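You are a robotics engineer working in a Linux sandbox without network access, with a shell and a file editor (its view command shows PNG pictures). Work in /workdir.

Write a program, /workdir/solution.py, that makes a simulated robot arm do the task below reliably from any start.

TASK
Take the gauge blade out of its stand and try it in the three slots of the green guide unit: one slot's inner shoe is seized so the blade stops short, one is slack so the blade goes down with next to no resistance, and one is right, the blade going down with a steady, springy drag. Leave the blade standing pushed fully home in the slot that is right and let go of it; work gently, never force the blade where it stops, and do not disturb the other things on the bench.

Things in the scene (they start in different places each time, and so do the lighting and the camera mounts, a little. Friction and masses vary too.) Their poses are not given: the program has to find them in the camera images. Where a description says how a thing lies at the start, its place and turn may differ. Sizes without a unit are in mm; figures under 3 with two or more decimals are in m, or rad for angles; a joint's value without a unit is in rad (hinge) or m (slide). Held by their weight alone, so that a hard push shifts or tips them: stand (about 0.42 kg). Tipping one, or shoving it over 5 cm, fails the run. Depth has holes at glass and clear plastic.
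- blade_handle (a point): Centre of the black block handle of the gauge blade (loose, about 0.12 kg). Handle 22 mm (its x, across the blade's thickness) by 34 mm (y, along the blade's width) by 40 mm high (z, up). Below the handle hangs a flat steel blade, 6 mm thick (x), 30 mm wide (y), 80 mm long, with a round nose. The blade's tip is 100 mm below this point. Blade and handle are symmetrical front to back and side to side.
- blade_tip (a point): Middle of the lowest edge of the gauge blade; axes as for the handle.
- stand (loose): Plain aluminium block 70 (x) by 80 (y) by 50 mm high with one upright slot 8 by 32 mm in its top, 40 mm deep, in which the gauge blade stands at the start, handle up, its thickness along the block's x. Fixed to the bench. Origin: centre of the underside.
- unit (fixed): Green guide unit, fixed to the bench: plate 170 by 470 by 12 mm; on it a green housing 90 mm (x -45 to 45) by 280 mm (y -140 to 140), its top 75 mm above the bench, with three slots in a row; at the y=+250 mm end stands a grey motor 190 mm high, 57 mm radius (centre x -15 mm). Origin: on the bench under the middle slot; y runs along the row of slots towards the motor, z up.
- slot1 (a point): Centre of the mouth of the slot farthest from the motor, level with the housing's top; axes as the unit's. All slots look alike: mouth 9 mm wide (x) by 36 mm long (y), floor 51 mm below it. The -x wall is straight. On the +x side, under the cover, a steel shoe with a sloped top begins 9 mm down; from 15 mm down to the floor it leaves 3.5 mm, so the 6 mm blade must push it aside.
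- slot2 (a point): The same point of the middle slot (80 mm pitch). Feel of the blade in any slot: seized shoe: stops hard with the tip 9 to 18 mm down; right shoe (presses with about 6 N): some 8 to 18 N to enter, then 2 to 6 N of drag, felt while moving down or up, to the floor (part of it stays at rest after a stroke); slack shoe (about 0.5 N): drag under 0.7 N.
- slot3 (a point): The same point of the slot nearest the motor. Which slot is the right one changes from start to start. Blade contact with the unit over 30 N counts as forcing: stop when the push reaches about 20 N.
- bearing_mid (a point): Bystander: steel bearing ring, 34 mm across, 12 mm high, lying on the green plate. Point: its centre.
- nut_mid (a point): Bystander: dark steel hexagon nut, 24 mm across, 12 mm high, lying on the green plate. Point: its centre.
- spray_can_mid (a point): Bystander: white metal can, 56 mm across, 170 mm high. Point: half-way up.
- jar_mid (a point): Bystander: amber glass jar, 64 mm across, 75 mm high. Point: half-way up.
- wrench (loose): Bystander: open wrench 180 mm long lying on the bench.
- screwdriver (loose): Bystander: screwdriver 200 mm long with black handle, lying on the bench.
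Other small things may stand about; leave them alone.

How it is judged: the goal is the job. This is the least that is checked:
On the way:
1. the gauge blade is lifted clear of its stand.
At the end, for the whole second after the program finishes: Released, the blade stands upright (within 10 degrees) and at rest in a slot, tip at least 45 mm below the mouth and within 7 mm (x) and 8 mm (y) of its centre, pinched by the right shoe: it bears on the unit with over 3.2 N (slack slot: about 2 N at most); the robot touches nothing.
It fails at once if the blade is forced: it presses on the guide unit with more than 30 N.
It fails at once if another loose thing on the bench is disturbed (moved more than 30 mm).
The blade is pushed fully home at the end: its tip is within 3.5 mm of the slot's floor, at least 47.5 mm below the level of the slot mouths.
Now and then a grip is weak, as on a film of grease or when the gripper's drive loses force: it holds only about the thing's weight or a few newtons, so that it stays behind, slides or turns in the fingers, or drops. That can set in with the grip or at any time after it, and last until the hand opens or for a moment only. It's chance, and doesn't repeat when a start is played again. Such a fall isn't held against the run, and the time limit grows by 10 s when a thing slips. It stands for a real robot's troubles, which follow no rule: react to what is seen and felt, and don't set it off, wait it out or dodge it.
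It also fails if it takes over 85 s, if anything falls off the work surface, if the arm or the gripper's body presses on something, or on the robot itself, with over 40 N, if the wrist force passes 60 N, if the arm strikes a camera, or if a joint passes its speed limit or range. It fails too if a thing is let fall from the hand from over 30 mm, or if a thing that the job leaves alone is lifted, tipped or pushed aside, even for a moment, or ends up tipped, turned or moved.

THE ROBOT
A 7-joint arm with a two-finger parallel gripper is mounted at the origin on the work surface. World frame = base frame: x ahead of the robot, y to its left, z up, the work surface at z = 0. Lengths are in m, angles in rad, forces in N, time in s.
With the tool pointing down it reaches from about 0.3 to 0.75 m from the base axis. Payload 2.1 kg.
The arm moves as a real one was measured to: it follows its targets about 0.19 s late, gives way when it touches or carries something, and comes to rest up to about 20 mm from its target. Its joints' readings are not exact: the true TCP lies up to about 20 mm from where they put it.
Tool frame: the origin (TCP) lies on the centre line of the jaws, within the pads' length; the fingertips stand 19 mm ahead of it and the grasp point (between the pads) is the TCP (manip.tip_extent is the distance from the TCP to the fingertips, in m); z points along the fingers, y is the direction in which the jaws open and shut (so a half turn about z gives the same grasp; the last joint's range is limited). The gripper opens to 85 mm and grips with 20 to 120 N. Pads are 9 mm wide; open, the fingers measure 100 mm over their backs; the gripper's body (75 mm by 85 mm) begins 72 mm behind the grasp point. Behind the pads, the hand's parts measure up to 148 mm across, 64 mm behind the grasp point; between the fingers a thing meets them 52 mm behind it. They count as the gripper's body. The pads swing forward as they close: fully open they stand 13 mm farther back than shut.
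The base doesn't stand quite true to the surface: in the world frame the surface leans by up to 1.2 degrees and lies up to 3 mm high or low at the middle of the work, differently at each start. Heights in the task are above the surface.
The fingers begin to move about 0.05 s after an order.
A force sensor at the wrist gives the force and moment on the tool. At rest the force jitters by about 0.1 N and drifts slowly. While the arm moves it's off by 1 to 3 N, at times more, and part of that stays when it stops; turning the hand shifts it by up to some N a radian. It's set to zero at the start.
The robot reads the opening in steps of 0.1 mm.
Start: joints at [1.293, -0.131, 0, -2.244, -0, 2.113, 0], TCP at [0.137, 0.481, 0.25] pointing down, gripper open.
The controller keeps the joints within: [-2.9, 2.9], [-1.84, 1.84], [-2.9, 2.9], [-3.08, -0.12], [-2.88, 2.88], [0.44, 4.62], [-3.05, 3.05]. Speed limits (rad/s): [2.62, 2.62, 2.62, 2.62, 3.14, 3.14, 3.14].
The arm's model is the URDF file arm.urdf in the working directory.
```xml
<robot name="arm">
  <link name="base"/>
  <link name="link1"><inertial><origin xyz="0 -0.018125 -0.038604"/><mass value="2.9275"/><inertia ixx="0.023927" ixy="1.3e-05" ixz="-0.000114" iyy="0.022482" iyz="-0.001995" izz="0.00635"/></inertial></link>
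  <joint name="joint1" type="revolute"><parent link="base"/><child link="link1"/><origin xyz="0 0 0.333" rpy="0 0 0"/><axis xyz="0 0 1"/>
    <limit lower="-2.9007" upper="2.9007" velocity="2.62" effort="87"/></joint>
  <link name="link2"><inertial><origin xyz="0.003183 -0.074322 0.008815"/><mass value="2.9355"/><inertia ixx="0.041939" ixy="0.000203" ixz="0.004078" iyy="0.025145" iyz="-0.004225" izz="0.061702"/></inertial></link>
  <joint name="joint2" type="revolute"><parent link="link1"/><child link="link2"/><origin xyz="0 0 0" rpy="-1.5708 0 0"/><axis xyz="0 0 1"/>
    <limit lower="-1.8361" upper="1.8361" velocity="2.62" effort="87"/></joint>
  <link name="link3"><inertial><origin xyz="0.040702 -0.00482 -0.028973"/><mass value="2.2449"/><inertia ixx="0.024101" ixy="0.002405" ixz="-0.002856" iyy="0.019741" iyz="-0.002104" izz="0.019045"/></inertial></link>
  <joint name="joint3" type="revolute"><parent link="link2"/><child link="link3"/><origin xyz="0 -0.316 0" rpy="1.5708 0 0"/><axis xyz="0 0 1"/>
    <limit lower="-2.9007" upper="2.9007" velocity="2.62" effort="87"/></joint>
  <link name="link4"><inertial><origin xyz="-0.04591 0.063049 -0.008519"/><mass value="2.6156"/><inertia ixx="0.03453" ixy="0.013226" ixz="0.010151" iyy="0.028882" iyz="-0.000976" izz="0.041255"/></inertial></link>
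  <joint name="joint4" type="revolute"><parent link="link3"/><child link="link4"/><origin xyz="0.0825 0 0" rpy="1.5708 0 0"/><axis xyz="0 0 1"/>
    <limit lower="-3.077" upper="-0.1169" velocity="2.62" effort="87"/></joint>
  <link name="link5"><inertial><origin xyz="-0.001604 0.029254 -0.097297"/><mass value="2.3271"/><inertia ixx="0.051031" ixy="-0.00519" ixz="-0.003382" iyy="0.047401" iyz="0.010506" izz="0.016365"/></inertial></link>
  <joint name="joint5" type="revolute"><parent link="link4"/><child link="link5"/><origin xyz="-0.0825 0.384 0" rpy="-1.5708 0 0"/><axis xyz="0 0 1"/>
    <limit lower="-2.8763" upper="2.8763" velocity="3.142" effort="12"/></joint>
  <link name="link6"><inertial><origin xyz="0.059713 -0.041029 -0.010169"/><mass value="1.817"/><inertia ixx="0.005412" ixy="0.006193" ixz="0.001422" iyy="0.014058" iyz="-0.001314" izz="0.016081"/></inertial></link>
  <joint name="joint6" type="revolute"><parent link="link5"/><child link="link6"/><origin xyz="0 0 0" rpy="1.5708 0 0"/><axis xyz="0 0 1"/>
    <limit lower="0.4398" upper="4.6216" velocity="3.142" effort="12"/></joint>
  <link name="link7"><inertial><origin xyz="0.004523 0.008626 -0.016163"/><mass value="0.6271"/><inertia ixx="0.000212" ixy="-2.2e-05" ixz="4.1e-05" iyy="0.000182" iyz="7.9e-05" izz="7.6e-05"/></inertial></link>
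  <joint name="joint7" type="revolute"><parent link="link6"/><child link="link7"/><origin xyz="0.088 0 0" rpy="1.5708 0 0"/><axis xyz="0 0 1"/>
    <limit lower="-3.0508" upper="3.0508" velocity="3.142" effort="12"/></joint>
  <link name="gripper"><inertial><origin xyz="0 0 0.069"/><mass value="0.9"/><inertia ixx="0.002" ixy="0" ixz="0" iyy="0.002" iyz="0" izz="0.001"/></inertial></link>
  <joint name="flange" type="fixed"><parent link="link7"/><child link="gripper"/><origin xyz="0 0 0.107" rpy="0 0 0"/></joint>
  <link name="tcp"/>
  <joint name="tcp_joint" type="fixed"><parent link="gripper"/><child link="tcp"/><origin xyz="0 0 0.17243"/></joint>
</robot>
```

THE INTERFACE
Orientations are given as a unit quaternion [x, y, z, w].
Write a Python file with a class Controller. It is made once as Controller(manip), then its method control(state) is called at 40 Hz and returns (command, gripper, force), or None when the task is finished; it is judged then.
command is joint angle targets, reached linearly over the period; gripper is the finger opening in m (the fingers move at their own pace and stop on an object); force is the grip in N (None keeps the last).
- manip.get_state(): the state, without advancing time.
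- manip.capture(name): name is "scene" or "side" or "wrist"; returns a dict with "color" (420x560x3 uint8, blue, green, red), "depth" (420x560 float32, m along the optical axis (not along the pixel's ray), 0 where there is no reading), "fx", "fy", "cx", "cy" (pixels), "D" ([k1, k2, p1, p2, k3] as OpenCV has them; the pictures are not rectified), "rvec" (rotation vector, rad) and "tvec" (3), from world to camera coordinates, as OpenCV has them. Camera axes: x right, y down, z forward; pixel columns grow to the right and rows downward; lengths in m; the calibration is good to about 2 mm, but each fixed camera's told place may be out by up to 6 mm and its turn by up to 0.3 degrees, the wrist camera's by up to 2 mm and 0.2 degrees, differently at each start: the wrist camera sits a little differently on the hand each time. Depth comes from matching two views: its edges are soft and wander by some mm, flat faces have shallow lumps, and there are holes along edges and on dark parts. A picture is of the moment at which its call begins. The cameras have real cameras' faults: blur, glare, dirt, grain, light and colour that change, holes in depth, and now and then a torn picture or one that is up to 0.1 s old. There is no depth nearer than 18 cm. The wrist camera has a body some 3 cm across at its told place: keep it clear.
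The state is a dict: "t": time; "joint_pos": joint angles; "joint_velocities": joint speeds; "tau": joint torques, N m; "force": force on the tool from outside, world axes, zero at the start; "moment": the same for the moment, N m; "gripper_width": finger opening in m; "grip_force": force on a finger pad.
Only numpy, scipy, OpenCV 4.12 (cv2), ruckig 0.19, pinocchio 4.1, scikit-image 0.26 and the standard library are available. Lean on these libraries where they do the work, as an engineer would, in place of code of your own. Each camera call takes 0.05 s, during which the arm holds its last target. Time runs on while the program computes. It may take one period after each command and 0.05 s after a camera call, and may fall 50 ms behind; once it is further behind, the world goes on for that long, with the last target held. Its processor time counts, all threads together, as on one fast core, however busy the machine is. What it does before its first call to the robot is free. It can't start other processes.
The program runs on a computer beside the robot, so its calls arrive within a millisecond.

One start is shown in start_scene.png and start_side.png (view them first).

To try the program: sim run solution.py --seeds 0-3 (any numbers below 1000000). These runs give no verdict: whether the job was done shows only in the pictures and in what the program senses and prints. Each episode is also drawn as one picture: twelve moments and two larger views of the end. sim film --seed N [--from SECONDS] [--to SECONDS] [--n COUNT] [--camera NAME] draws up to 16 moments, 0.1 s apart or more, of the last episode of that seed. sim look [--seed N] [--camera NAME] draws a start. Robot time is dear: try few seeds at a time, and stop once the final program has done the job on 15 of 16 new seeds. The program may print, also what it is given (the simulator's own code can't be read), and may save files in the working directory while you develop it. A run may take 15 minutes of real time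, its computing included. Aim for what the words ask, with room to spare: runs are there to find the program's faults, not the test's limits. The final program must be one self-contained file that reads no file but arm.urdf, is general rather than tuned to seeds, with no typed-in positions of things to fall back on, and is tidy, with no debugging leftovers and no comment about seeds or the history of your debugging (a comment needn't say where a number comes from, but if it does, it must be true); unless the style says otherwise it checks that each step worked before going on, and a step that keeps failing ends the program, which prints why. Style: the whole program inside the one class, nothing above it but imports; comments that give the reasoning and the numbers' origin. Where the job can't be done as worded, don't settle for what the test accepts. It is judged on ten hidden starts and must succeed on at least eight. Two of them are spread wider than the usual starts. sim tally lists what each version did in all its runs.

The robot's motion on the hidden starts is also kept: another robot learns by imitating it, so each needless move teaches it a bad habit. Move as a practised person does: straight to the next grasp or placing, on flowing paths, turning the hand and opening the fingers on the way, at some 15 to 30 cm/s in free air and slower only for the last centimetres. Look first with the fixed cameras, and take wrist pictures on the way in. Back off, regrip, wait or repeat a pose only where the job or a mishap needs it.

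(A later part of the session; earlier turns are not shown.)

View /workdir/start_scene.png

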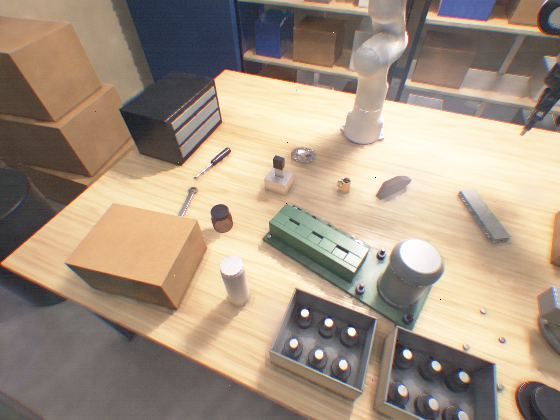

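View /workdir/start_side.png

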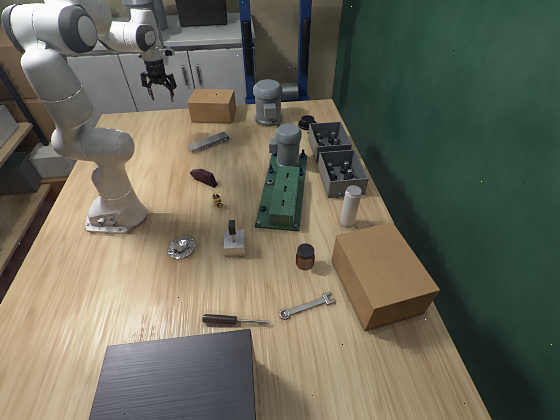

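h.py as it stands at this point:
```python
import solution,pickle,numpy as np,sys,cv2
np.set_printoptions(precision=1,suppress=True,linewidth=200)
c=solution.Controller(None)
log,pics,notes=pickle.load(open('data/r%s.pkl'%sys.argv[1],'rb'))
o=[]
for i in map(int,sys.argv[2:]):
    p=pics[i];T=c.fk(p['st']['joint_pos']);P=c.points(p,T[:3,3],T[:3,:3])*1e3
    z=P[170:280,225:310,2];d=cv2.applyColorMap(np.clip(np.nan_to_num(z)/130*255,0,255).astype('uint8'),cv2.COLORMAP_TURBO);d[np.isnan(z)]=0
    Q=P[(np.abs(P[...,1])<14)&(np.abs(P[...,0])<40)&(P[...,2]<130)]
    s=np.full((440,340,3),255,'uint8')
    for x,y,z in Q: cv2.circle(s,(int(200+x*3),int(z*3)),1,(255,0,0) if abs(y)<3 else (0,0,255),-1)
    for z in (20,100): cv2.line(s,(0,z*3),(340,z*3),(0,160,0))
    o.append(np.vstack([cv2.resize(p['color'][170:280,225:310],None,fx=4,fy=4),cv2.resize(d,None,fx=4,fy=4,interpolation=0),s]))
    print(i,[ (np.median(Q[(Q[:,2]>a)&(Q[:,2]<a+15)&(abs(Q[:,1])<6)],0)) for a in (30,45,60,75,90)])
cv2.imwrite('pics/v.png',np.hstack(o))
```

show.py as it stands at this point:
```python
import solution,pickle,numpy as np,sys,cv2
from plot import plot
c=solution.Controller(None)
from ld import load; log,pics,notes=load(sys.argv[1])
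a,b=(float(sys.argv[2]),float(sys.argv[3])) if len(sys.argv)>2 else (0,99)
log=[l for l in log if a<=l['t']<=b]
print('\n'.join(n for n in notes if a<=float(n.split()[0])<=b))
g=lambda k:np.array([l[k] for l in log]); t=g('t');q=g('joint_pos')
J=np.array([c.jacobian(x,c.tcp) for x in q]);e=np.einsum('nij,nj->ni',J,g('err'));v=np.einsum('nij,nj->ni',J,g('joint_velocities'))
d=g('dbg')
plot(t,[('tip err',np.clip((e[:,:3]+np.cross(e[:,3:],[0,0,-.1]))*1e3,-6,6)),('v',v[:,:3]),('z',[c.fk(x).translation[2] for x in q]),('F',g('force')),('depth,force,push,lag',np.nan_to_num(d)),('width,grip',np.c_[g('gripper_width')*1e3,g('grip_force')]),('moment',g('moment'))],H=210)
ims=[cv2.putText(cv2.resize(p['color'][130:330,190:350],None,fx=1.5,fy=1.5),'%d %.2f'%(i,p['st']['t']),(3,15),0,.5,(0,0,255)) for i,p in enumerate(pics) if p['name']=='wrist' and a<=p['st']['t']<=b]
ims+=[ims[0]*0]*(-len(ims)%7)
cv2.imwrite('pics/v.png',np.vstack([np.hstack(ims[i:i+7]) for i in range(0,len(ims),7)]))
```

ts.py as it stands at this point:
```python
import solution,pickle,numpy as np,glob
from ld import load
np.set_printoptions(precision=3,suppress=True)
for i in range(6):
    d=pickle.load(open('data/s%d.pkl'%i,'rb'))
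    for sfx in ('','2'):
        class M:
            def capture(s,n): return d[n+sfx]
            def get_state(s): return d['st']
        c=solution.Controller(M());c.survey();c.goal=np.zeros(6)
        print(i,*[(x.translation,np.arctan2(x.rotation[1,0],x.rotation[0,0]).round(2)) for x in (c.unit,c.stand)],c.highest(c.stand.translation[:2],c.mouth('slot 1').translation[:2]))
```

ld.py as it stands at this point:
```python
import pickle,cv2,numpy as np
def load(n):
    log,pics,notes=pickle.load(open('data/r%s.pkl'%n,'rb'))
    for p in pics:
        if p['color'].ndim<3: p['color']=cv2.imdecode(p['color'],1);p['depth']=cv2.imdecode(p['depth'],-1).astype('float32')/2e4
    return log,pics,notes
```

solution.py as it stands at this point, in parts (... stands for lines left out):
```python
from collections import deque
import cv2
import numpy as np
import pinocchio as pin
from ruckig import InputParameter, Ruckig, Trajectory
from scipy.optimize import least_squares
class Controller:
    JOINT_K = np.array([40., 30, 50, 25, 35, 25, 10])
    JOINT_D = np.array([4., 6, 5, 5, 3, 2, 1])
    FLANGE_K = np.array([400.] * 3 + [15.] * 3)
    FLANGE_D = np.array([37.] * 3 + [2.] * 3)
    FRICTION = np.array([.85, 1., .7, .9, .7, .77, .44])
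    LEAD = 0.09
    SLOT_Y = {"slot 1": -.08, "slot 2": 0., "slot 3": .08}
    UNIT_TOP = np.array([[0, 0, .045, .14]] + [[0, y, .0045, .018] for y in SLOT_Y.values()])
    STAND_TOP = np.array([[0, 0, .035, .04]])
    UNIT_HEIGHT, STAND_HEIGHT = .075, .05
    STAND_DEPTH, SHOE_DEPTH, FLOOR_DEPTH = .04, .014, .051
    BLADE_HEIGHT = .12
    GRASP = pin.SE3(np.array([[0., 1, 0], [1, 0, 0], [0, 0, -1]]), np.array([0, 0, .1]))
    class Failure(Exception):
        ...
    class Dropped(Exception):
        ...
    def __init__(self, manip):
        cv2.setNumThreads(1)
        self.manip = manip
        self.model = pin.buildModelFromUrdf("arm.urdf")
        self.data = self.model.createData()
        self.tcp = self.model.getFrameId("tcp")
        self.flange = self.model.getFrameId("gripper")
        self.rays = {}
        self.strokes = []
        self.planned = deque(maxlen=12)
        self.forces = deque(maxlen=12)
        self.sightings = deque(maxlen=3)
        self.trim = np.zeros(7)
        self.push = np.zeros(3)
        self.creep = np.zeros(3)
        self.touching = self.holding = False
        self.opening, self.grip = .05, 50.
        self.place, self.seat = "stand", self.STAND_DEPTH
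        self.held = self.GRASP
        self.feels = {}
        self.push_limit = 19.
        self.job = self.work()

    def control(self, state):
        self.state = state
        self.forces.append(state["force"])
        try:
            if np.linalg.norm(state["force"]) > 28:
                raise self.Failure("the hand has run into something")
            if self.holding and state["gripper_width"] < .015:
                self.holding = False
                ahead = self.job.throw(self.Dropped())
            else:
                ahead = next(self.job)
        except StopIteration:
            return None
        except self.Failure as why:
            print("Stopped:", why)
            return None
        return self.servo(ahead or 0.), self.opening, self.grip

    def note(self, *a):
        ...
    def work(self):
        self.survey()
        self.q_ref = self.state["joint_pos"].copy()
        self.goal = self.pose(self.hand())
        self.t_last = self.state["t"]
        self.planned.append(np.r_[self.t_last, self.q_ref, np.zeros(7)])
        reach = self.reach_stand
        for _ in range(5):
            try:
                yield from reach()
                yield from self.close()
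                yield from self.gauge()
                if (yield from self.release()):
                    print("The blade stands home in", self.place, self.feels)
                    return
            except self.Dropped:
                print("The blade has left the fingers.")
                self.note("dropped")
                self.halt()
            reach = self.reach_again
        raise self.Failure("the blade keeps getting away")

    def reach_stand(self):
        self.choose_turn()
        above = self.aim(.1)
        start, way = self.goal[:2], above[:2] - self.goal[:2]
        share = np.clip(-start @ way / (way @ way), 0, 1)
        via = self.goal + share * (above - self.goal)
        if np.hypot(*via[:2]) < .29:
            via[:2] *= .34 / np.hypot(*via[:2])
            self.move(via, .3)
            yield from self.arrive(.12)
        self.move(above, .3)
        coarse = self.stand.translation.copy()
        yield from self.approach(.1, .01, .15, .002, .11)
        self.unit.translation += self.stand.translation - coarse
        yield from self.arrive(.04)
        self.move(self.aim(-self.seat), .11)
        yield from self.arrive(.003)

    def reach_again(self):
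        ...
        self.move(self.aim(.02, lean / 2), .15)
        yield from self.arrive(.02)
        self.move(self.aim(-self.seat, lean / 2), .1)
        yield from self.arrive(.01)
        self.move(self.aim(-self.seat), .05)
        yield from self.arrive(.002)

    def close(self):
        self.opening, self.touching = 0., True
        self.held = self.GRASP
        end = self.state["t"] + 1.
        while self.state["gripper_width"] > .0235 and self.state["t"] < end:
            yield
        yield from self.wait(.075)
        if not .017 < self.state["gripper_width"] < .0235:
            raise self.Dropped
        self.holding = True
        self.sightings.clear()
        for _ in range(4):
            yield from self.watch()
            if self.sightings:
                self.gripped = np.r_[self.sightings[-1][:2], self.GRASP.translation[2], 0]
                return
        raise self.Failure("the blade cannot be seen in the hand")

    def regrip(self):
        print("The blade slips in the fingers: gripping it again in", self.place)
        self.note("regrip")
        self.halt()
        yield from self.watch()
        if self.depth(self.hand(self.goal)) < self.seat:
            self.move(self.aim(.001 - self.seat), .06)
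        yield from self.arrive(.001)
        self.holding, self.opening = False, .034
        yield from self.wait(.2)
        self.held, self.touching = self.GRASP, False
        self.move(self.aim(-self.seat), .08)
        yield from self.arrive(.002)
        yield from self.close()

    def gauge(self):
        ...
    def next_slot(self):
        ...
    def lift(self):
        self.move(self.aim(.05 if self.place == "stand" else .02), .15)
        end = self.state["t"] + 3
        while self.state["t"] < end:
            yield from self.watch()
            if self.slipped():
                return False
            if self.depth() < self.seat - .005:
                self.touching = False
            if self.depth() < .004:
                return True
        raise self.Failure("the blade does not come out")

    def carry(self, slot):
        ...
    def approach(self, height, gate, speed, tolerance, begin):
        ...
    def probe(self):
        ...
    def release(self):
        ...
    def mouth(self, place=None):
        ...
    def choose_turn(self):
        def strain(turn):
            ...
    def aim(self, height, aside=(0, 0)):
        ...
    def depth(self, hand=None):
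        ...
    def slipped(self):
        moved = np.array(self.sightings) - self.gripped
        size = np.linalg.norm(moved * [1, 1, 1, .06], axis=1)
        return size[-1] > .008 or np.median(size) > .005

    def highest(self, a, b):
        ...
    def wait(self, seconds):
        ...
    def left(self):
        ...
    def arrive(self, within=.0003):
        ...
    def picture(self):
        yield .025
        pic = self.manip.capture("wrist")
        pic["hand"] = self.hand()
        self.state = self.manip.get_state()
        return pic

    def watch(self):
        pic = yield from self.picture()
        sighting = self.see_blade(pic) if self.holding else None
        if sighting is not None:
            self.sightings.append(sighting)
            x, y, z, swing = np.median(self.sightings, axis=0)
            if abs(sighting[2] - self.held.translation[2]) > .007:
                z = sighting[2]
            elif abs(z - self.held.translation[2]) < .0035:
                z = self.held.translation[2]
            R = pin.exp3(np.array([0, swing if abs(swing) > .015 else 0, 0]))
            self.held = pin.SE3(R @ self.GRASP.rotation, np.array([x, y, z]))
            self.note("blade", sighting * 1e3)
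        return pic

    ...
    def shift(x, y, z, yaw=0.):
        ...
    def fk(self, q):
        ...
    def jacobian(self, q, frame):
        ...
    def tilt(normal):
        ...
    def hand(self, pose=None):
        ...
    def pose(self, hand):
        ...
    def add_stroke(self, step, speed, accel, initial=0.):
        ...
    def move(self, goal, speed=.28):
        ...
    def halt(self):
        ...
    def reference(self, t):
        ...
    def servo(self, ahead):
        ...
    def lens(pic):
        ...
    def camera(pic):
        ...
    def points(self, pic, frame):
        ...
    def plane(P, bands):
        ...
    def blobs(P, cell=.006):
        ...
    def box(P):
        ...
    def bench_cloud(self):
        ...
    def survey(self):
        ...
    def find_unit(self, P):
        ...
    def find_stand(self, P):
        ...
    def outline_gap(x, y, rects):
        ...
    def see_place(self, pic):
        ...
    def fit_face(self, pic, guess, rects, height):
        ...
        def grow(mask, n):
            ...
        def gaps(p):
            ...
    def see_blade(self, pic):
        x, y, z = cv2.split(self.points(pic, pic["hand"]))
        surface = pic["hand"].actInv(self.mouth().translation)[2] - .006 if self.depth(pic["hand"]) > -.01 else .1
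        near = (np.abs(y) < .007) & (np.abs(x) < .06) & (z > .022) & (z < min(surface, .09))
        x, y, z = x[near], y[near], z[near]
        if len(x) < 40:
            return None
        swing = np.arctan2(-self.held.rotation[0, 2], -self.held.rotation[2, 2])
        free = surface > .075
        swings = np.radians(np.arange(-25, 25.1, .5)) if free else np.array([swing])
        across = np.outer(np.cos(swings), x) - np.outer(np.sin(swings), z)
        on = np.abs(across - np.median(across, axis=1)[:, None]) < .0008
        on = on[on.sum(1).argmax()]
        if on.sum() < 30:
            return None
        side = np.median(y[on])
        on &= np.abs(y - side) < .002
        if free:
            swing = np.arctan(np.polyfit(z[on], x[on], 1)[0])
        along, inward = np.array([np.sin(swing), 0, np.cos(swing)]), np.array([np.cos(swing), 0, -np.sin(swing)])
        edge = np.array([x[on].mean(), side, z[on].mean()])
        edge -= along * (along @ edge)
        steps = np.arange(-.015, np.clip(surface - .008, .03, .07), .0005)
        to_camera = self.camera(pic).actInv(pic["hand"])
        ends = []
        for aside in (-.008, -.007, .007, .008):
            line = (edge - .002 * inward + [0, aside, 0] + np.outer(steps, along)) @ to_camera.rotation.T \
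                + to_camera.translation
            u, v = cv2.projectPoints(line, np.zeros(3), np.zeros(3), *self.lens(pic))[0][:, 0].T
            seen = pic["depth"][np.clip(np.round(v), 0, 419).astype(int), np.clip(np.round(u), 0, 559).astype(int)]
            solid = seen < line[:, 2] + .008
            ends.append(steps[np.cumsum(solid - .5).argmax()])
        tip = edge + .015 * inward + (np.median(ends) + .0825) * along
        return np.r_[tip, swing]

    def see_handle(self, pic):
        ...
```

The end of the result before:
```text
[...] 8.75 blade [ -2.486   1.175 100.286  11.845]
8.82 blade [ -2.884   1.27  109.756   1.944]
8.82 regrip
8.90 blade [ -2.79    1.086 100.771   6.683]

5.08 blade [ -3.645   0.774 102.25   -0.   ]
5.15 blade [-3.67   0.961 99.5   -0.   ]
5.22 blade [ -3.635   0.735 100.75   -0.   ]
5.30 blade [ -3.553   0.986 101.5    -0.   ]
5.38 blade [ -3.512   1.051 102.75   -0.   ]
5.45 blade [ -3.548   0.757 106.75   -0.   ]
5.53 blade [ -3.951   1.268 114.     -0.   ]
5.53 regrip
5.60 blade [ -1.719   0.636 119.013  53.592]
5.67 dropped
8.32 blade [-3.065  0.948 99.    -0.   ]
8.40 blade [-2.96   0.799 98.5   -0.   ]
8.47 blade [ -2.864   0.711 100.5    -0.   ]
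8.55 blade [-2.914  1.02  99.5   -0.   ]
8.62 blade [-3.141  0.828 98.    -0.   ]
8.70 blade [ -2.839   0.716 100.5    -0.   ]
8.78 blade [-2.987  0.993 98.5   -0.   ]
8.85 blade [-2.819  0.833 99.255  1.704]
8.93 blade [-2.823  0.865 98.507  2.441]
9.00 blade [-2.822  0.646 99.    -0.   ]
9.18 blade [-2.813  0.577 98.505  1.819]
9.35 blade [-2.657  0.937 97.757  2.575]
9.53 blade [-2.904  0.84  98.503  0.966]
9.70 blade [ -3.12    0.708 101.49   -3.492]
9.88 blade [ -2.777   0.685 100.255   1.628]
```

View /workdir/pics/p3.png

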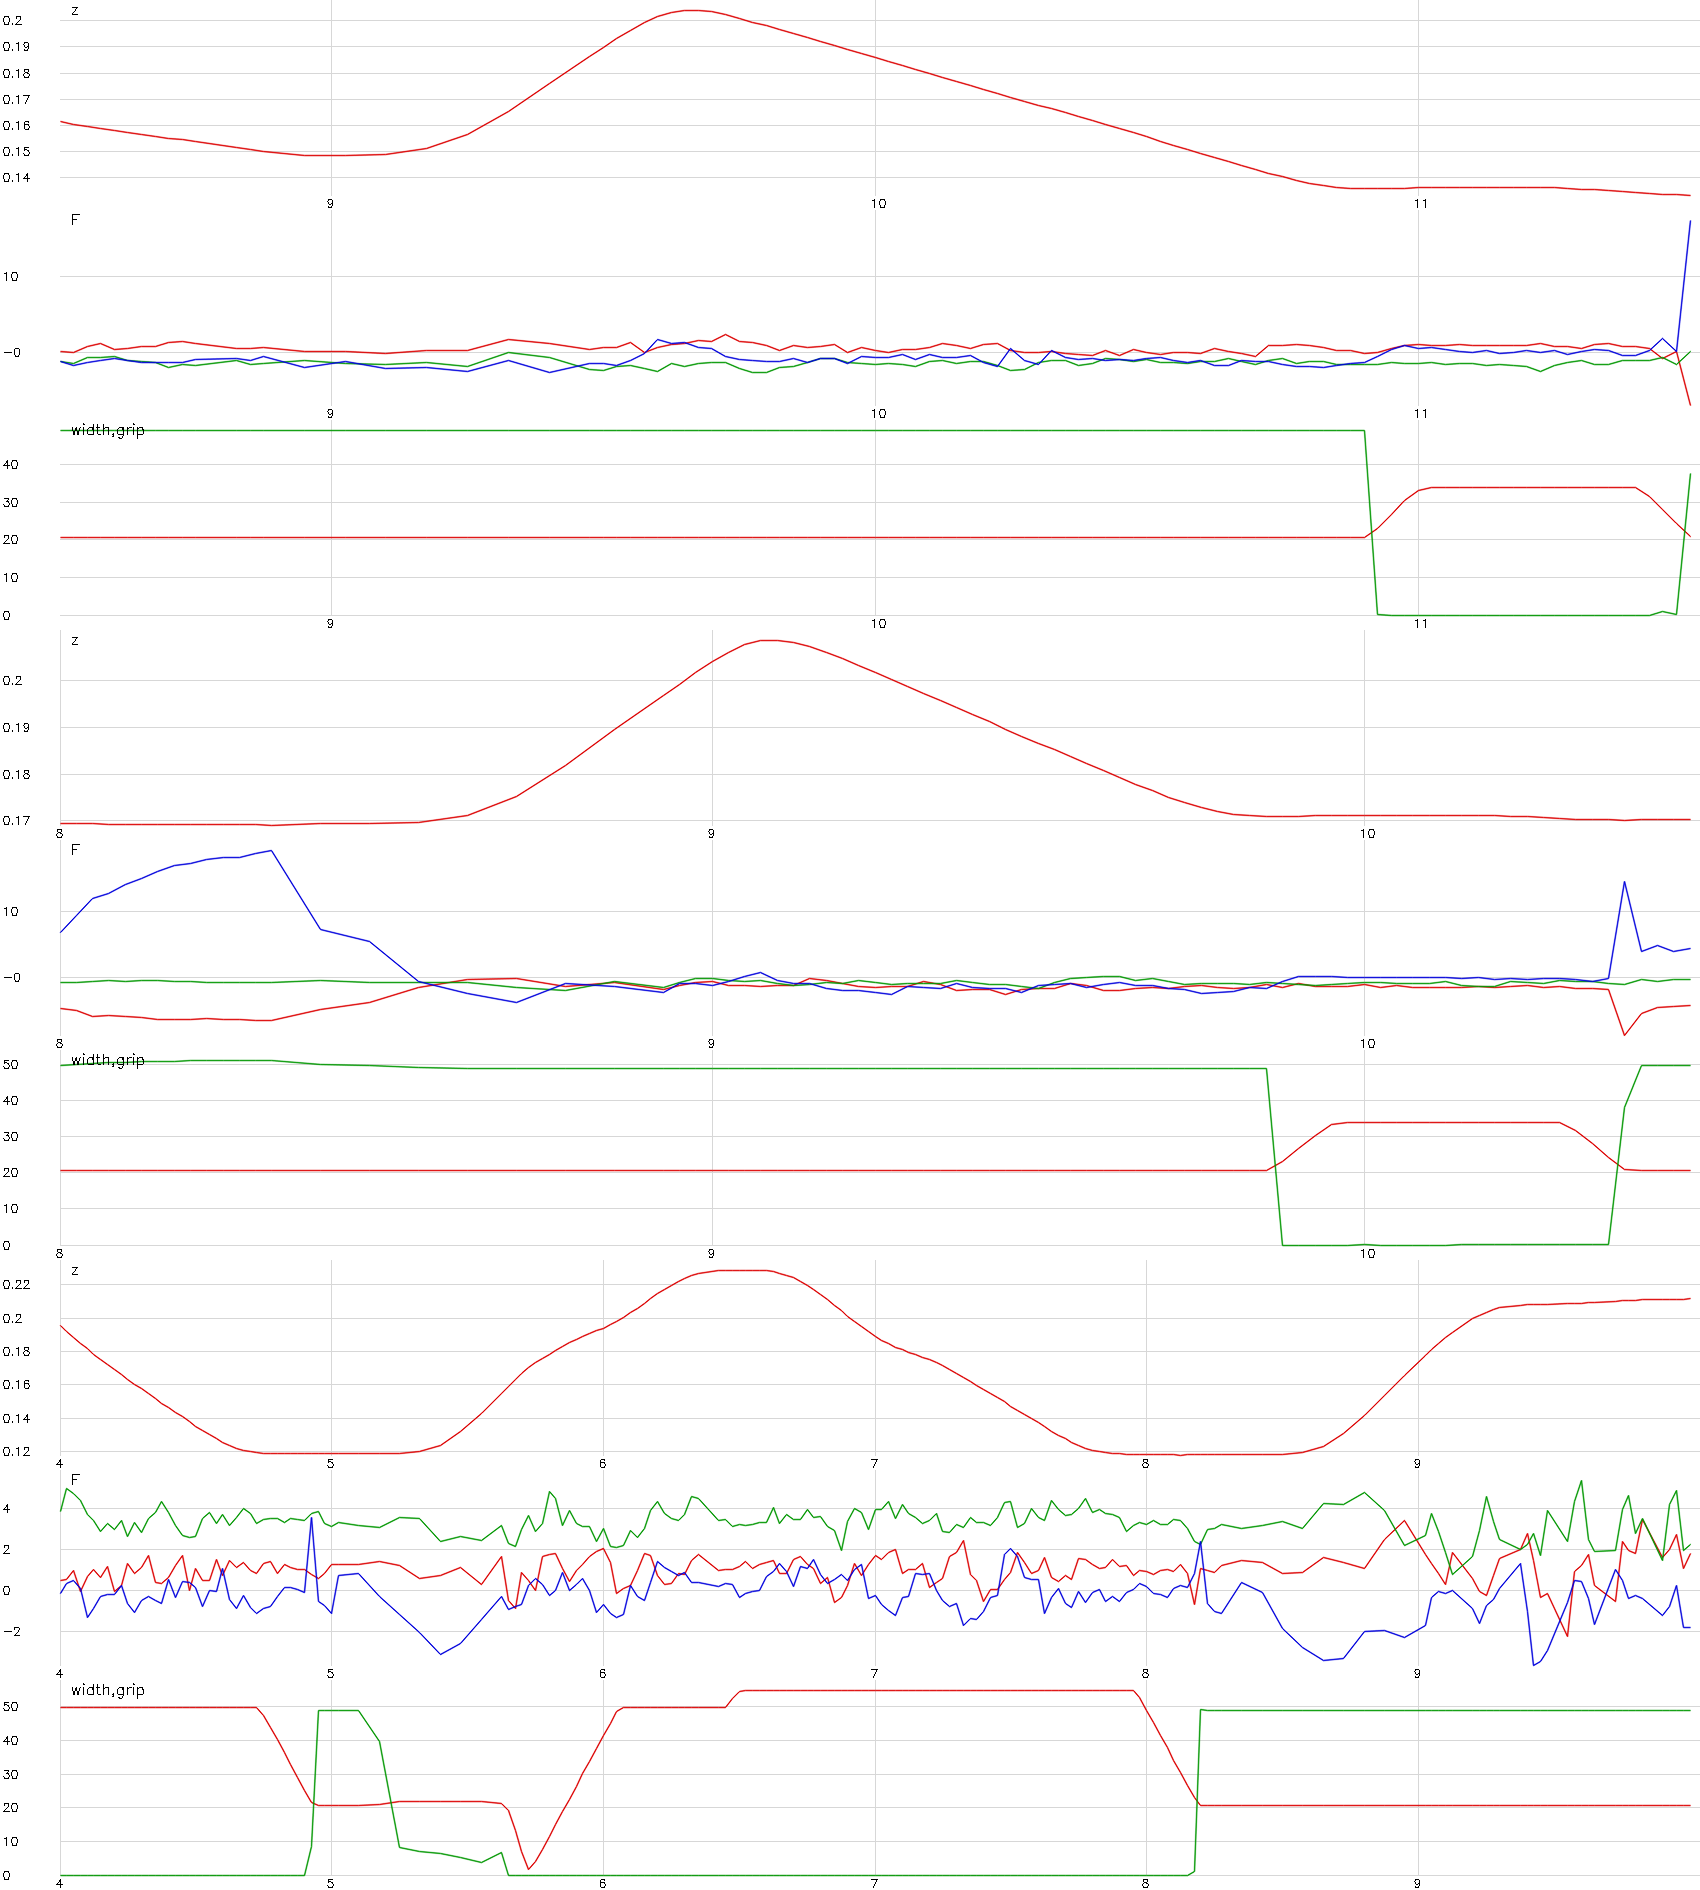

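```bash
cd /workdir; cat > h.py <<'E'
import solution,numpy as np,sys,cv2
from ld import load
c=solution.Controller(None);o=[]
for a in sys.argv[1:]:
    n,t=a.split(':');log,pics,_=load(n);p=min(pics[2:],key=lambda p:abs(p['st']['t']+.05-float(t)))
    z=c.points(p,c.fk(p['st']['joint_pos']))[170:280,225:310,2]*1e3;d=cv2.applyColorMap(np.clip(np.nan_to_num(z)/130*255,0,255).astype('uint8'),cv2.COLORMAP_TURBO);d[p['depth'][170:280,225:310]==0]=0
    o.append(np.vstack([cv2.resize(p['color'][170:280,225:310],None,fx=3,fy=3),cv2.resize(d,None,fx=3,fy=3,interpolation=0)]))
cv2.imwrite('pics/v.png',np.hstack(o))
E
python h.py 14:9.30 14:9.38 15:8.75 15:8.82 8:7.15 8:7.28 17:5.53
```

View /workdir/pics/v.png

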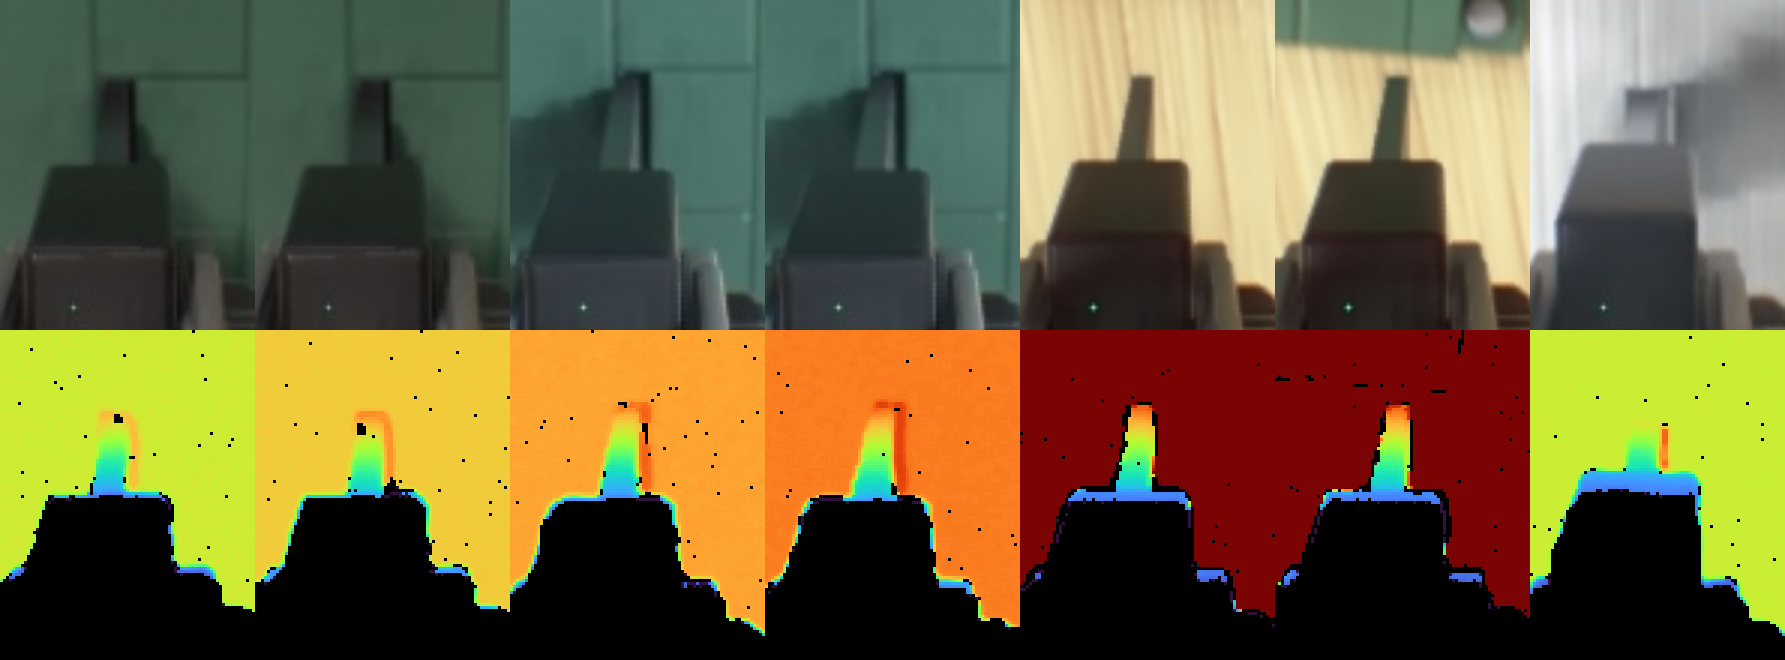

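```bash
cd /workdir; cat > tb2.py <<'E'
import numpy as np,sys
from ld import load
np.set_printoptions(precision=1,suppress=True,linewidth=200)
src=open('solution.py').read().replace("            ends.append(","            print(aside,''.join('#' if a else '.' for a in solid),np.round(u[70]),np.round(v[70]))\n            ends.append(")
exec(src)
for a in ('14:9.38','15:8.82'):
    n,t=a.split(':');log,pics,_=load(n);c=Controller(None)
    class M:
        def capture(s,n): return pics[n=='side']
        def get_state(s): return pics[0]['st']
    c.manip=M();c.survey();c.place='slot 1'
    p=min(pics[2:],key=lambda p:abs(p['st']['t']+.05-float(t)));c.state=p['st'];p['hand']=c.hand();c.see_place(p);print(c.see_blade(p)*1e3)
    print((p['depth'][217:228,245:285:2]*1e3).astype(int))
E
python tb2.py
```

```text
-0.008 #############################################################################################........................................................................... 275.0 229.0
-0.007 #############################################################################################........###................................................................ 273.0 229.0
0.007 ###################################################################################..................................................................................... 245.0 229.0
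0.008 ###################################################################################..................................................................................... 243.0 229.0
[ -3.3   1.2 111.    3. ]
[[236 235 237 236 236 235 207 199 200 201 201 221 248 242 236 236 237 236 236 236]
 [236 237 236 235 237 235 206 199 198 199 199 222 249 241 235 237 237 236 236 235]
 [236 236 236 235 236 233 203 196 197 197 198 222 251 241 236 236 236 237 237 236]
 [236 238 236 236 237 229 197 194 193 194 194 222 250   0   0 237 235 235 237 236]
 [236 235 236 237 237 229 194 192 193 193 194 224   0   0 237 236 236 237 237 237]
 [236 235 236 236 237 230 192 190 190 190 192 223   0   0 232 231 233 237 236 237]
 [236 236 236 237 235 229 189 188 187 186 189 219   0   0   0   0   0 234 237 237]
 [227 226 225 225 222 213 186 183 181 182 181 190   0 187 185 187 190 220 236 237]
 [192 190 188 187 186 184   0   0   0   0 180   0 180   0 181 180 180 191 225 237]
 [  0   0   0   0   0   0   0   0   0   0   0   0   0   0   0   0   0 181 206 238]
 [  0   0   0   0   0   0   0   0   0   0   0   0   0   0   0   0   0   0 195 238]]
-0.008 #####################################################################################..................................................................................... 274.0 229.0
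-0.007 #####################################################################################..................................................................................... 272.0 229.0
0.007 ###############################################################################.#####..................................................................................... 245.0 229.0
0.008 ###############################################################################.#####..................................................................................... 243.0 229.0
[ -2.9   1.3 109.5   2. ]
[[253 255 256 254 253 232 202 202 202 203 203 232 267 265 255 254 255 254 254 254]
 [255 255 255 254 254 228 200 201 200 200 201 229 264 265 256 254 254 255 255 254]
 [255 254 254 255 252 221 198 197 197 197 198 226 264 266 256 254 255 254 255 254]
 [254 255 254 255 247 204 196 197 196 195 197 226 265 267 256 254 254 255 254 255]
 [255 254 254 255 245 199 195 194 193 194 195   0 264 265 256 255 256 255 255 254]
 [255 256 255 255 246 197 192 192 191 191 194   0 266 266 256 256 255 255 254 255]
 [256 254 253 255 247 196 190 191 190 190 193   0 266 264 257 255 255 256 256 255]
 [247 249 250 252 246 193 188 189 187 187 190   0 265 263 256 255 255 255 256 255]
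 [  0   0   0 236 233 191 186 185 184 184 186 211   0   0   0 243 252 256 256 256]
 [188 187 188 189 192 182 181 180   0   0 180 185 189   0   0   0 237 253 255 256]
 [  0   0   0   0   0   0   0   0   0   0   0   0   0   0   0 181 198 239 256 256]]
```

```bash
cd /workdir; python - <<'E'
exec(open('ed.py').read())
R("""        pic["hand"] = self.hand()
""","""        pic["hand"] = self.camera(pic) * self.mount.inverse()
""")
R("""        self.survey()
        self.q_ref""","""        pic = self.manip.capture("wrist")
        self.mount = self.hand().actInv(self.camera(pic))
        self.points(pic, self.mount)
        self.survey()
        self.q_ref""")
R("""            if self.holding and state["gripper_width"] < .015:""","""            if self.holding and state["grip_force"] < 25 and not self.weak:
                self.note("weak", state["grip_force"])
                self.weak, self.grip = True, 120.
            if self.holding and state["gripper_width"] < .015:""")
R("self.touching = self.holding = False","self.touching = self.holding = self.weak = False")
B("    def close(self):","    def regrip","""    def close(self):
        self.held, self.touching, self.weak, self.grip = self.GRASP, True, False, 50.
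        self.opening = .027
        end = self.state["t"] + 1.
        while self.state["gripper_width"] > .0235 and self.state["t"] < end:
            if self.state["gripper_width"] < .032:
                self.opening -= .001
            yield
        yield from self.wait(.05)
        self.opening = 0.
        yield from self.wait(.125)
        if not .017 < self.state["gripper_width"] < .0235:
            raise self.Dropped
        self.holding = True
        self.sightings.clear()

""")
R("""            self.sightings.append(sighting)
""","""            if not self.sightings:
                self.gripped = np.r_[sighting[:2], self.GRASP.translation[2], 0]
            self.sightings.append(sighting)
""")
R("""        moved = np.array(self.sightings) - self.gripped
""","""        if not self.sightings:
            return False
        moved = np.array(self.sightings) - self.gripped
""")
R("""            if self.depth() < .004:
                return True
""","""            if self.depth() < .008 and self.sightings:
                return True
            yield
""")
R("""        self.move(self.aim(-self.seat), .11)
""","""        self.move(self.aim(-self.seat), .11)
        yield from self.arrive(.02)
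        self.opening = .038
""")
W()
E
sim run dev.py --seeds 10-17 2>&1 | grep -v 'drawn'
```

```text
seed 10: ran (14.77 s, 0.1 s of it while the program computed)
  peaks (forces smoothed over 0.04 s; joint_speed as a share of its limit): {'wrist_N': 19.13, 'joint_speed': 0.4}
  printed:
    The blade stands home in slot 2 {'slot 1': 'seized', 'slot 2': 'right'}
    saved r20
    8.30 feel seized 0.01456 19.29 0 [-2.349  0.   ] [ -3.237   1.201 100.   ]
    12.25 feel right 0.05109 13.69 2.801 [-2.193 -0.018] [ -3.134   1.372 100.   ]
    13.25 top [-0.     0.001  0.069]
seed 11: ran (17.8 s, 0.2 s of it while the program computed)
  peaks (forces smoothed over 0.04 s; joint_speed as a share of its limit): {'wrist_N': 18.42, 'joint_speed': 0.34}
  printed:
    The blade stands home in slot 3 {'slot 1': 'slack', 'slot 2': 'seized', 'slot 3': 'right'}
    saved r21
    8.30 feel slack 0.03218 1.661 0.1013 [-0.115 -0.238] [ -1.542   0.811 100.   ]
    11.10 feel seized 0.01439 19.22 0 [-1.457 -0.639] [ -1.681   0.835 100.   ]
    15.18 feel right 0.05079 13.6 2.882 [-2.646 -0.515] [ -1.609   0.718 100.   ]
    16.18 top [-0.     0.002  0.069]
seed 12: ran (13.07 s, 0.1 s of it while the program computed)
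  peaks (forces smoothed over 0.04 s; joint_speed as a share of its limit): {'wrist_N': 12.16, 'joint_speed': 0.32}
  printed:
    The blade stands home in slot 1 {'slot 1': 'right'}
    saved r18
    10.55 feel right 0.05104 12.71 2.598 [-3.37  -0.133] [ -3.002   0.733 100.   ]
    11.55 top [-0.     0.002  0.069]
seed 13: ran (14.45 s, 0.12 s of it while the program computed)
  peaks (forces smoothed over 0.04 s; joint_speed as a share of its limit): {'wrist_N': 12.68, 'joint_speed': 0.37}
  printed:
    The blade stands home in slot 1 {'slot 1': 'right'}
    saved r19
    11.93 feel right 0.05131 14.23 3.831 [-1.93  -0.016] [ -3.169   0.093 101.247]
    12.93 top [-0.001 -0.     0.069]
seed 14: ran (15.5 s, 0.15 s of it while the program computed)
  peaks (forces smoothed over 0.04 s; joint_speed as a share of its limit): {'wrist_N': 19.05, 'joint_speed': 0.35}
  printed:
    The blade stands home in slot 2 {'slot 1': 'seized', 'slot 2': 'right'}
    saved r23
    8.72 feel seized 0.01446 19.34 0 [-1.763  0.004] [ -3.475   0.294 100.   ]
    12.93 feel right 0.05083 16.04 3.993 [-1.976 -0.103] [ -3.397   0.065 100.   ]
    13.93 top [-0.001  0.     0.069]
seed 15: ran (15.89 s, 0.14 s of it while the program computed)
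  peaks (forces smoothed over 0.04 s; joint_speed as a share of its limit): {'wrist_N': 11.83, 'joint_speed': 0.34}
  printed:
    The blade stands home in slot 2 {'slot 1': 'slack', 'slot 2': 'right'}
    saved r24
    9.32 feel slack 0.03231 1.201 -0.2335 [-0.035  0.023] [ -4.675   1.981 104.012]
    13.32 feel right 0.05069 12.47 2.324 [-2.165 -0.781] [ -4.361   1.96  100.25 ]
    14.32 top [-0.     0.     0.069]
seed 16: ran (13.32 s, 0.09 s of it while the program computed)
  peaks (forces smoothed over 0.04 s; joint_speed as a share of its limit): {'wrist_N': 13.99, 'joint_speed': 0.34}
  printed:
    The blade stands home in slot 1 {'slot 1': 'right'}
    saved r22
    10.80 feel right 0.05076 15.2 3.6 [-2.8    0.111] [ -3.758   0.423 100.   ]
    11.80 top [-0.     0.001  0.069]
seed 17: ran (19.22 s, 0.19 s of it while the program computed)
  peaks (forces smoothed over 0.04 s; joint_speed as a share of its limit): {'wrist_N': 18.85, 'joint_speed': 0.34}
  printed:
    The blade stands home in slot 3 {'slot 1': 'slack', 'slot 2': 'seized', 'slot 3': 'right'}
    saved r25
    9.43 feel slack 0.03211 1.669 0.2609 [-0.082 -0.041] [-2.817  1.179 99.999]
    12.35 feel seized 0.01741 19.36 0 [-1.71 -0.57] [ -3.277   1.225 103.506]
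    16.62 feel right 0.05377 12.23 2.193 [-2.394 -0.062] [ -2.867   1.27  103.506]
    17.62 top [-0.001  0.     0.069]
8 run
```

```bash
cd /workdir; cat > st.py <<'E'
import pickle,numpy as np,sys,re
np.set_printoptions(precision=1,suppress=True,linewidth=200)
for n in sys.argv[1:]:
    log,pics,notes=pickle.load(open('data/r%s.pkl'%n,'rb'))
    b=np.array([np.array(re.sub(r'[\[\]]','',x).split()[2:],float) for x in notes if ' blade ' in x])
    f=np.array([x.split()[2:] for x in notes if ' fit ' in x],float)
    m=[np.median(b[i:i+3,2]) for i in range(len(b)-2)]
    print(n,len(b),'mean',b.mean(0),'sd',b.std(0),'z range',b[:,2].min().round(1),b[:,2].max().round(1),'med3',round(min(m),1),round(max(m),1),'fit min',f[:,0].min(),f[:,1].min(),'miss',sum('look False' in x for x in notes),'maxdt',np.diff([l['t'] for l in log]).max().round(3))
E
python st.py 18 19 20 21 22 23 24 25; python show.py 25 >/dev/null
```

View /workdir/pics/p.png

```text
18 23 mean [ -3.    0.8 100.2   4.7] sd [0.2 0.1 1.3 4.1] z range 98.0 102.0 med3 98.5 101.8 fit min 166.0 0.9317 miss 8 maxdt 0.175
19 30 mean [ -3.3   0.1 103.2  -1.5] sd [0.2 0.1 1.4 3.6] z range 99.8 106.2 med3 101.2 105.0 fit min 179.0 0.8987 miss 6 maxdt 0.175
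20 33 mean [ -3.3   1.3 101.   -2. ] sd [0.2 0.1 1.1 3.3] z range 99.0 103.0 med3 99.5 102.7 fit min 189.0 0.9101 miss 5 maxdt 0.175
21 48 mean [ -1.6   0.7 100.6   1.3] sd [0.2 0.1 1.  3.3] z range 98.8 103.0 med3 99.0 102.5 fit min 137.0 0.9208 miss 4 maxdt 0.175
22 24 mean [ -3.4   0.3 100.    5.4] sd [0.3 0.1 1.3 5.5] z range 97.5 102.8 med3 99.0 102.0 fit min 161.0 0.913 miss 9 maxdt 0.175
23 33 mean [ -3.5   0.2 101.1  -2.7] sd [0.2 0.2 1.2 3.4] z range 98.5 103.5 med3 99.0 103.0 fit min 216.0 0.9323 miss 5 maxdt 0.175
24 38 mean [ -4.5   1.9 102.4  -3. ] sd [0.2 0.1 1.6 4.1] z range 99.8 105.7 med3 100.2 105.0 fit min 230.0 0.9216 miss 8 maxdt 0.175
25 51 mean [ -3.    1.2 101.7  -2.7] sd [0.2 0.1 1.2 3.9] z range 99.5 104.5 med3 100.0 104.0 fit min 144.0 0.9638 miss 8 maxdt 0.175
```

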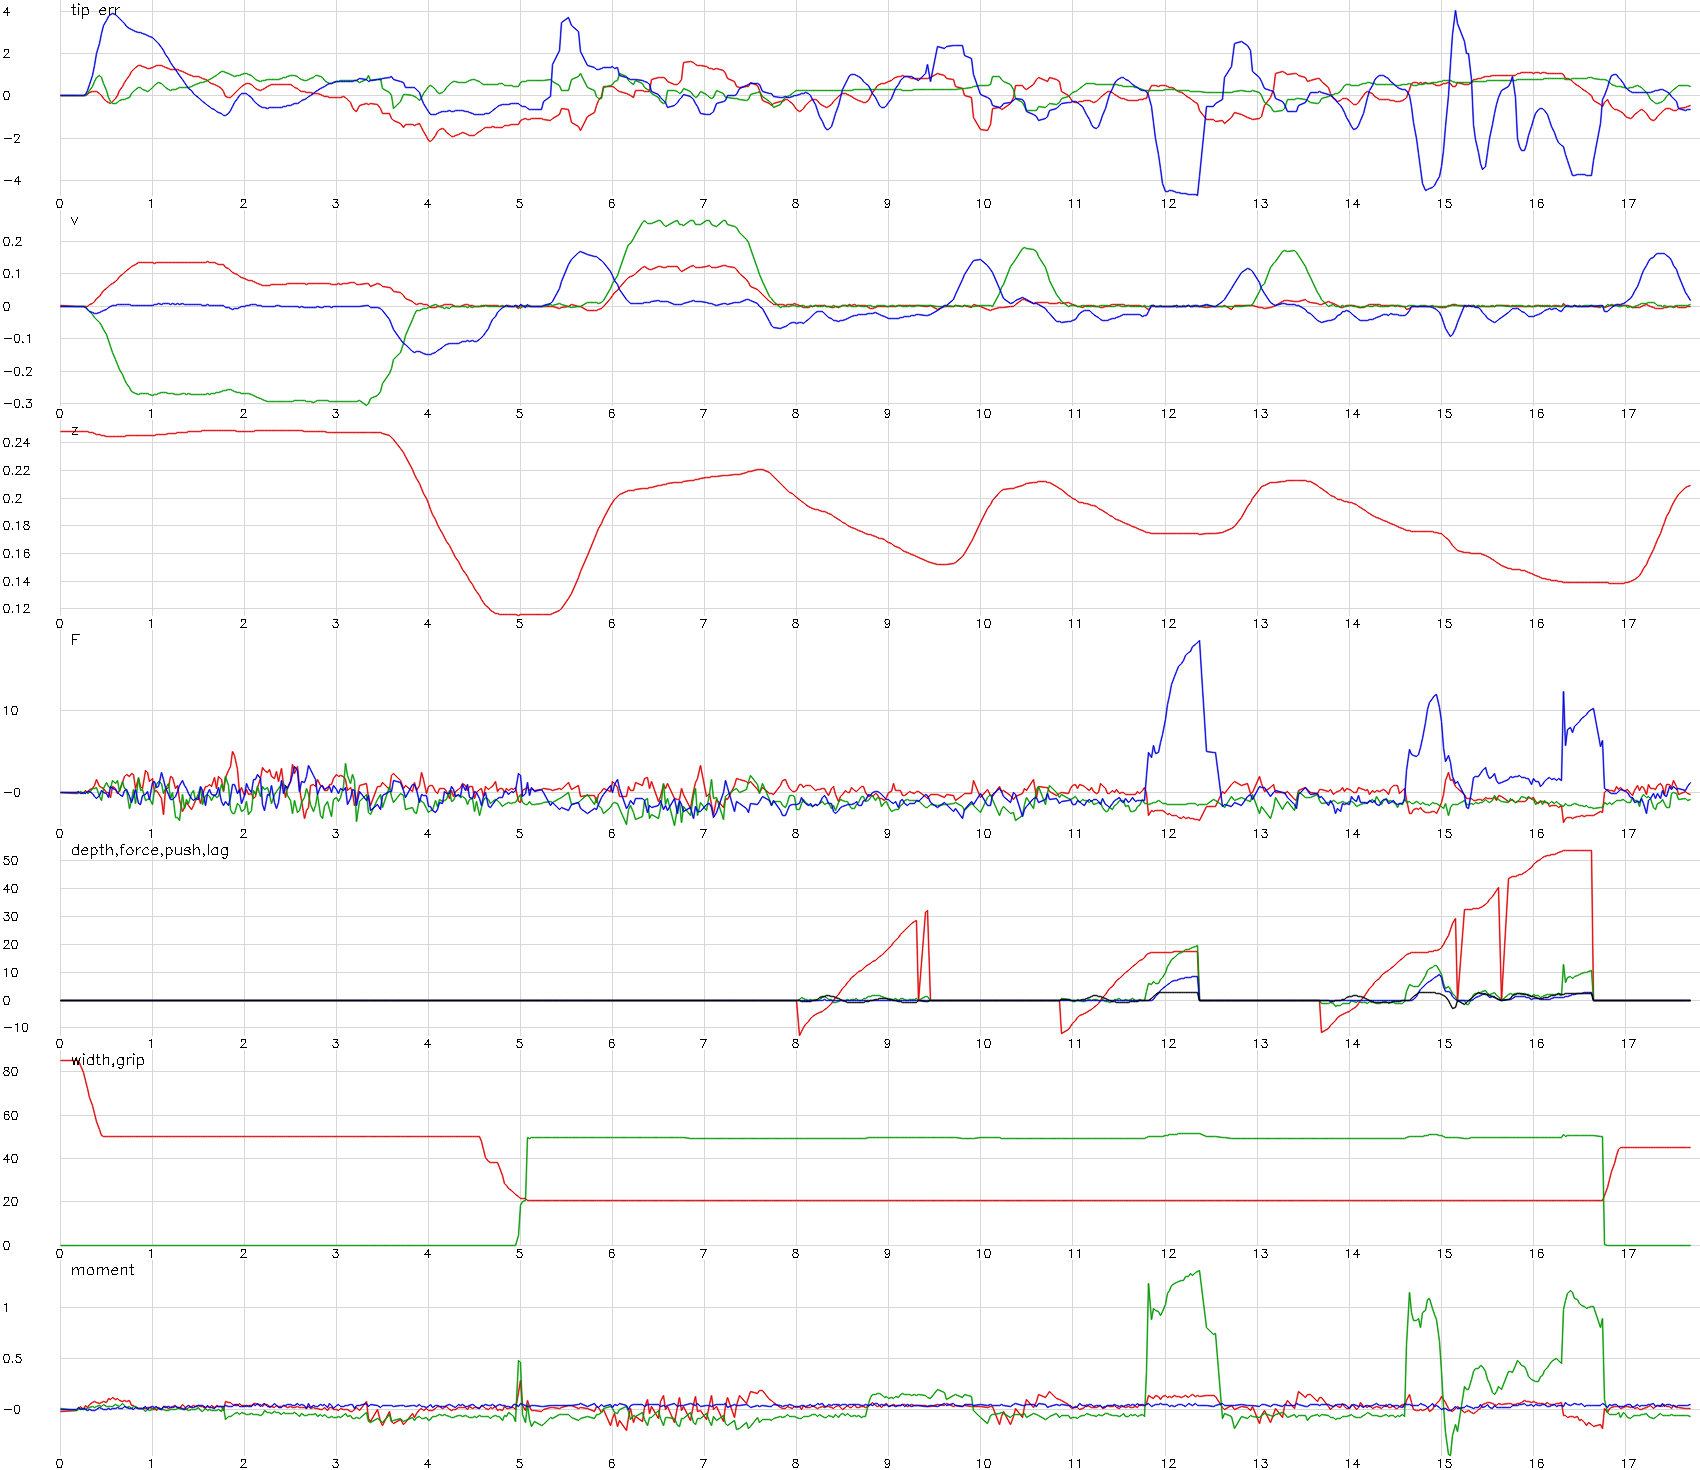

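```bash
cd /workdir; cat > ts.py <<'E'
import solution,pickle,numpy as np,glob
from ld import load
np.set_printoptions(precision=3,suppress=True,linewidth=200)
sets=[pickle.load(open('data/s%d.pkl'%i,'rb')) for i in range(6)]
for n in range(12,26):
    _,p,_=load(n); sets.append({x['name']:x for x in p[:3]}|{'st':p[0]['st']})
for d in sets:
    class M:
        def capture(s,n): return d[n]
        def get_state(s): return d['st']
    c=solution.Controller(M());c.survey();P=c.clutter
    L=(P-np.r_[c.stand.translation[:2],0])@c.stand.rotation; T=L[P[:,2]>.155]; k=np.argsort(np.hypot(T[:,0],T[:,1]))[3]
    H=P[(np.hypot(L[:,0],L[:,1])<.03)&(abs(P[:,2]-.125)<.012)];top=P[(np.hypot(L[:,0],L[:,1])<.055)&(abs(P[:,2]-.05)<.005)]
    print(*['%s %.2f'%(x.translation[:2],(np.arctan2(x.rotation[1,0],x.rotation[0,0])+1.57)%np.pi-1.57) for x in (c.unit,c.stand)],'tall',T[k,:2],len(H),c.box(H)[2],len(top),c.box(top)[2])
E
python ts.py
```

```text
[0.489 0.018] -0.30 [ 0.439 -0.287] -0.30 tall [-0.232 -0.163] 119 [0.019 0.035] 559 [0.064 0.079]
[ 0.518 -0.035] -0.23 [ 0.534 -0.369] -0.10 tall [-0.06  -0.233] 109 [0.022 0.04 ] 598 [0.068 0.079]
[0.611 0.178] 0.26 [ 0.532 -0.402] -0.21 tall [0.031 0.209] 141 [0.02  0.035] 637 [0.065 0.077]
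[0.469 0.117] 0.05 [ 0.426 -0.195] -0.38 tall [-0.244 -0.187] 126 [0.022 0.037] 488 [0.062 0.075]
[0.612 0.137] -0.24 [ 0.66  -0.232] 0.21 tall [0.072 0.022] 153 [0.021 0.035] 381 [0.066 0.079]
[0.574 0.062] -0.12 [ 0.577 -0.286] 0.05 tall [0.126 0.025] 144 [0.021 0.034] 591 [0.068 0.071]
[0.454 0.087] -0.07 [ 0.413 -0.196] 0.05 tall [-0.329  0.069] 79 [0.017 0.031] 481 [0.062 0.073]
[ 0.518 -0.035] -0.23 [ 0.534 -0.369] -0.09 tall [-0.064 -0.232] 109 [0.022 0.04 ] 599 [0.068 0.08 ]
[0.574 0.062] -0.12 [ 0.577 -0.286] 0.05 tall [0.126 0.025] 143 [0.021 0.034] 591 [0.068 0.071]
[0.463 0.083] -0.17 [ 0.415 -0.239] -0.19 tall [-0.28  -0.081] 123 [0.02  0.036] 513 [0.062 0.08 ]
[ 0.619 -0.018] 0.16 [ 0.483 -0.384] -0.14 tall [0.003 0.215] 142 [0.019 0.033] 613 [0.065 0.075]
[0.55  0.131] 0.16 [ 0.501 -0.343] 0.35 tall [0.192 0.037] 115 [0.028 0.034] 563 [0.073 0.076]
[0.551 0.212] -0.17 [ 0.573 -0.264] 0.12 tall [-0.143 -0.03 ] 127 [0.023 0.032] 570 [0.069 0.074]
[0.543 0.109] -0.16 [ 0.595 -0.285] 0.17 tall [0.002 0.091] 127 [0.023 0.035] 595 [0.067 0.081]
[0.546 0.094] -0.23 [ 0.429 -0.22 ] 0.31 tall [ 0.215 -0.045] 108 [0.024 0.033] 510 [0.071 0.072]
[0.604 0.077] -0.28 [ 0.458 -0.173] -0.26 tall [0.281 0.104] 125 [0.022 0.031] 506 [0.063 0.075]
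[0.627 0.057] -0.09 [ 0.436 -0.407] 0.37 tall [-0.068 -0.171] 134 [0.02  0.042] 586 [0.067 0.084]
[0.675 0.03 ] 0.21 [ 0.598 -0.264] 0.33 tall [0.152 0.005] 134 [0.022 0.037] 606 [0.068 0.079]
[0.54  0.182] -0.28 [ 0.567 -0.276] 0.37 tall [0.165 0.009] 137 [0.018 0.033] 593 [0.064 0.077]
[0.611 0.066] -0.09 [ 0.437 -0.381] -0.37 tall [-0.069  0.201] 140 [0.022 0.04 ] 599 [0.066 0.084]
```

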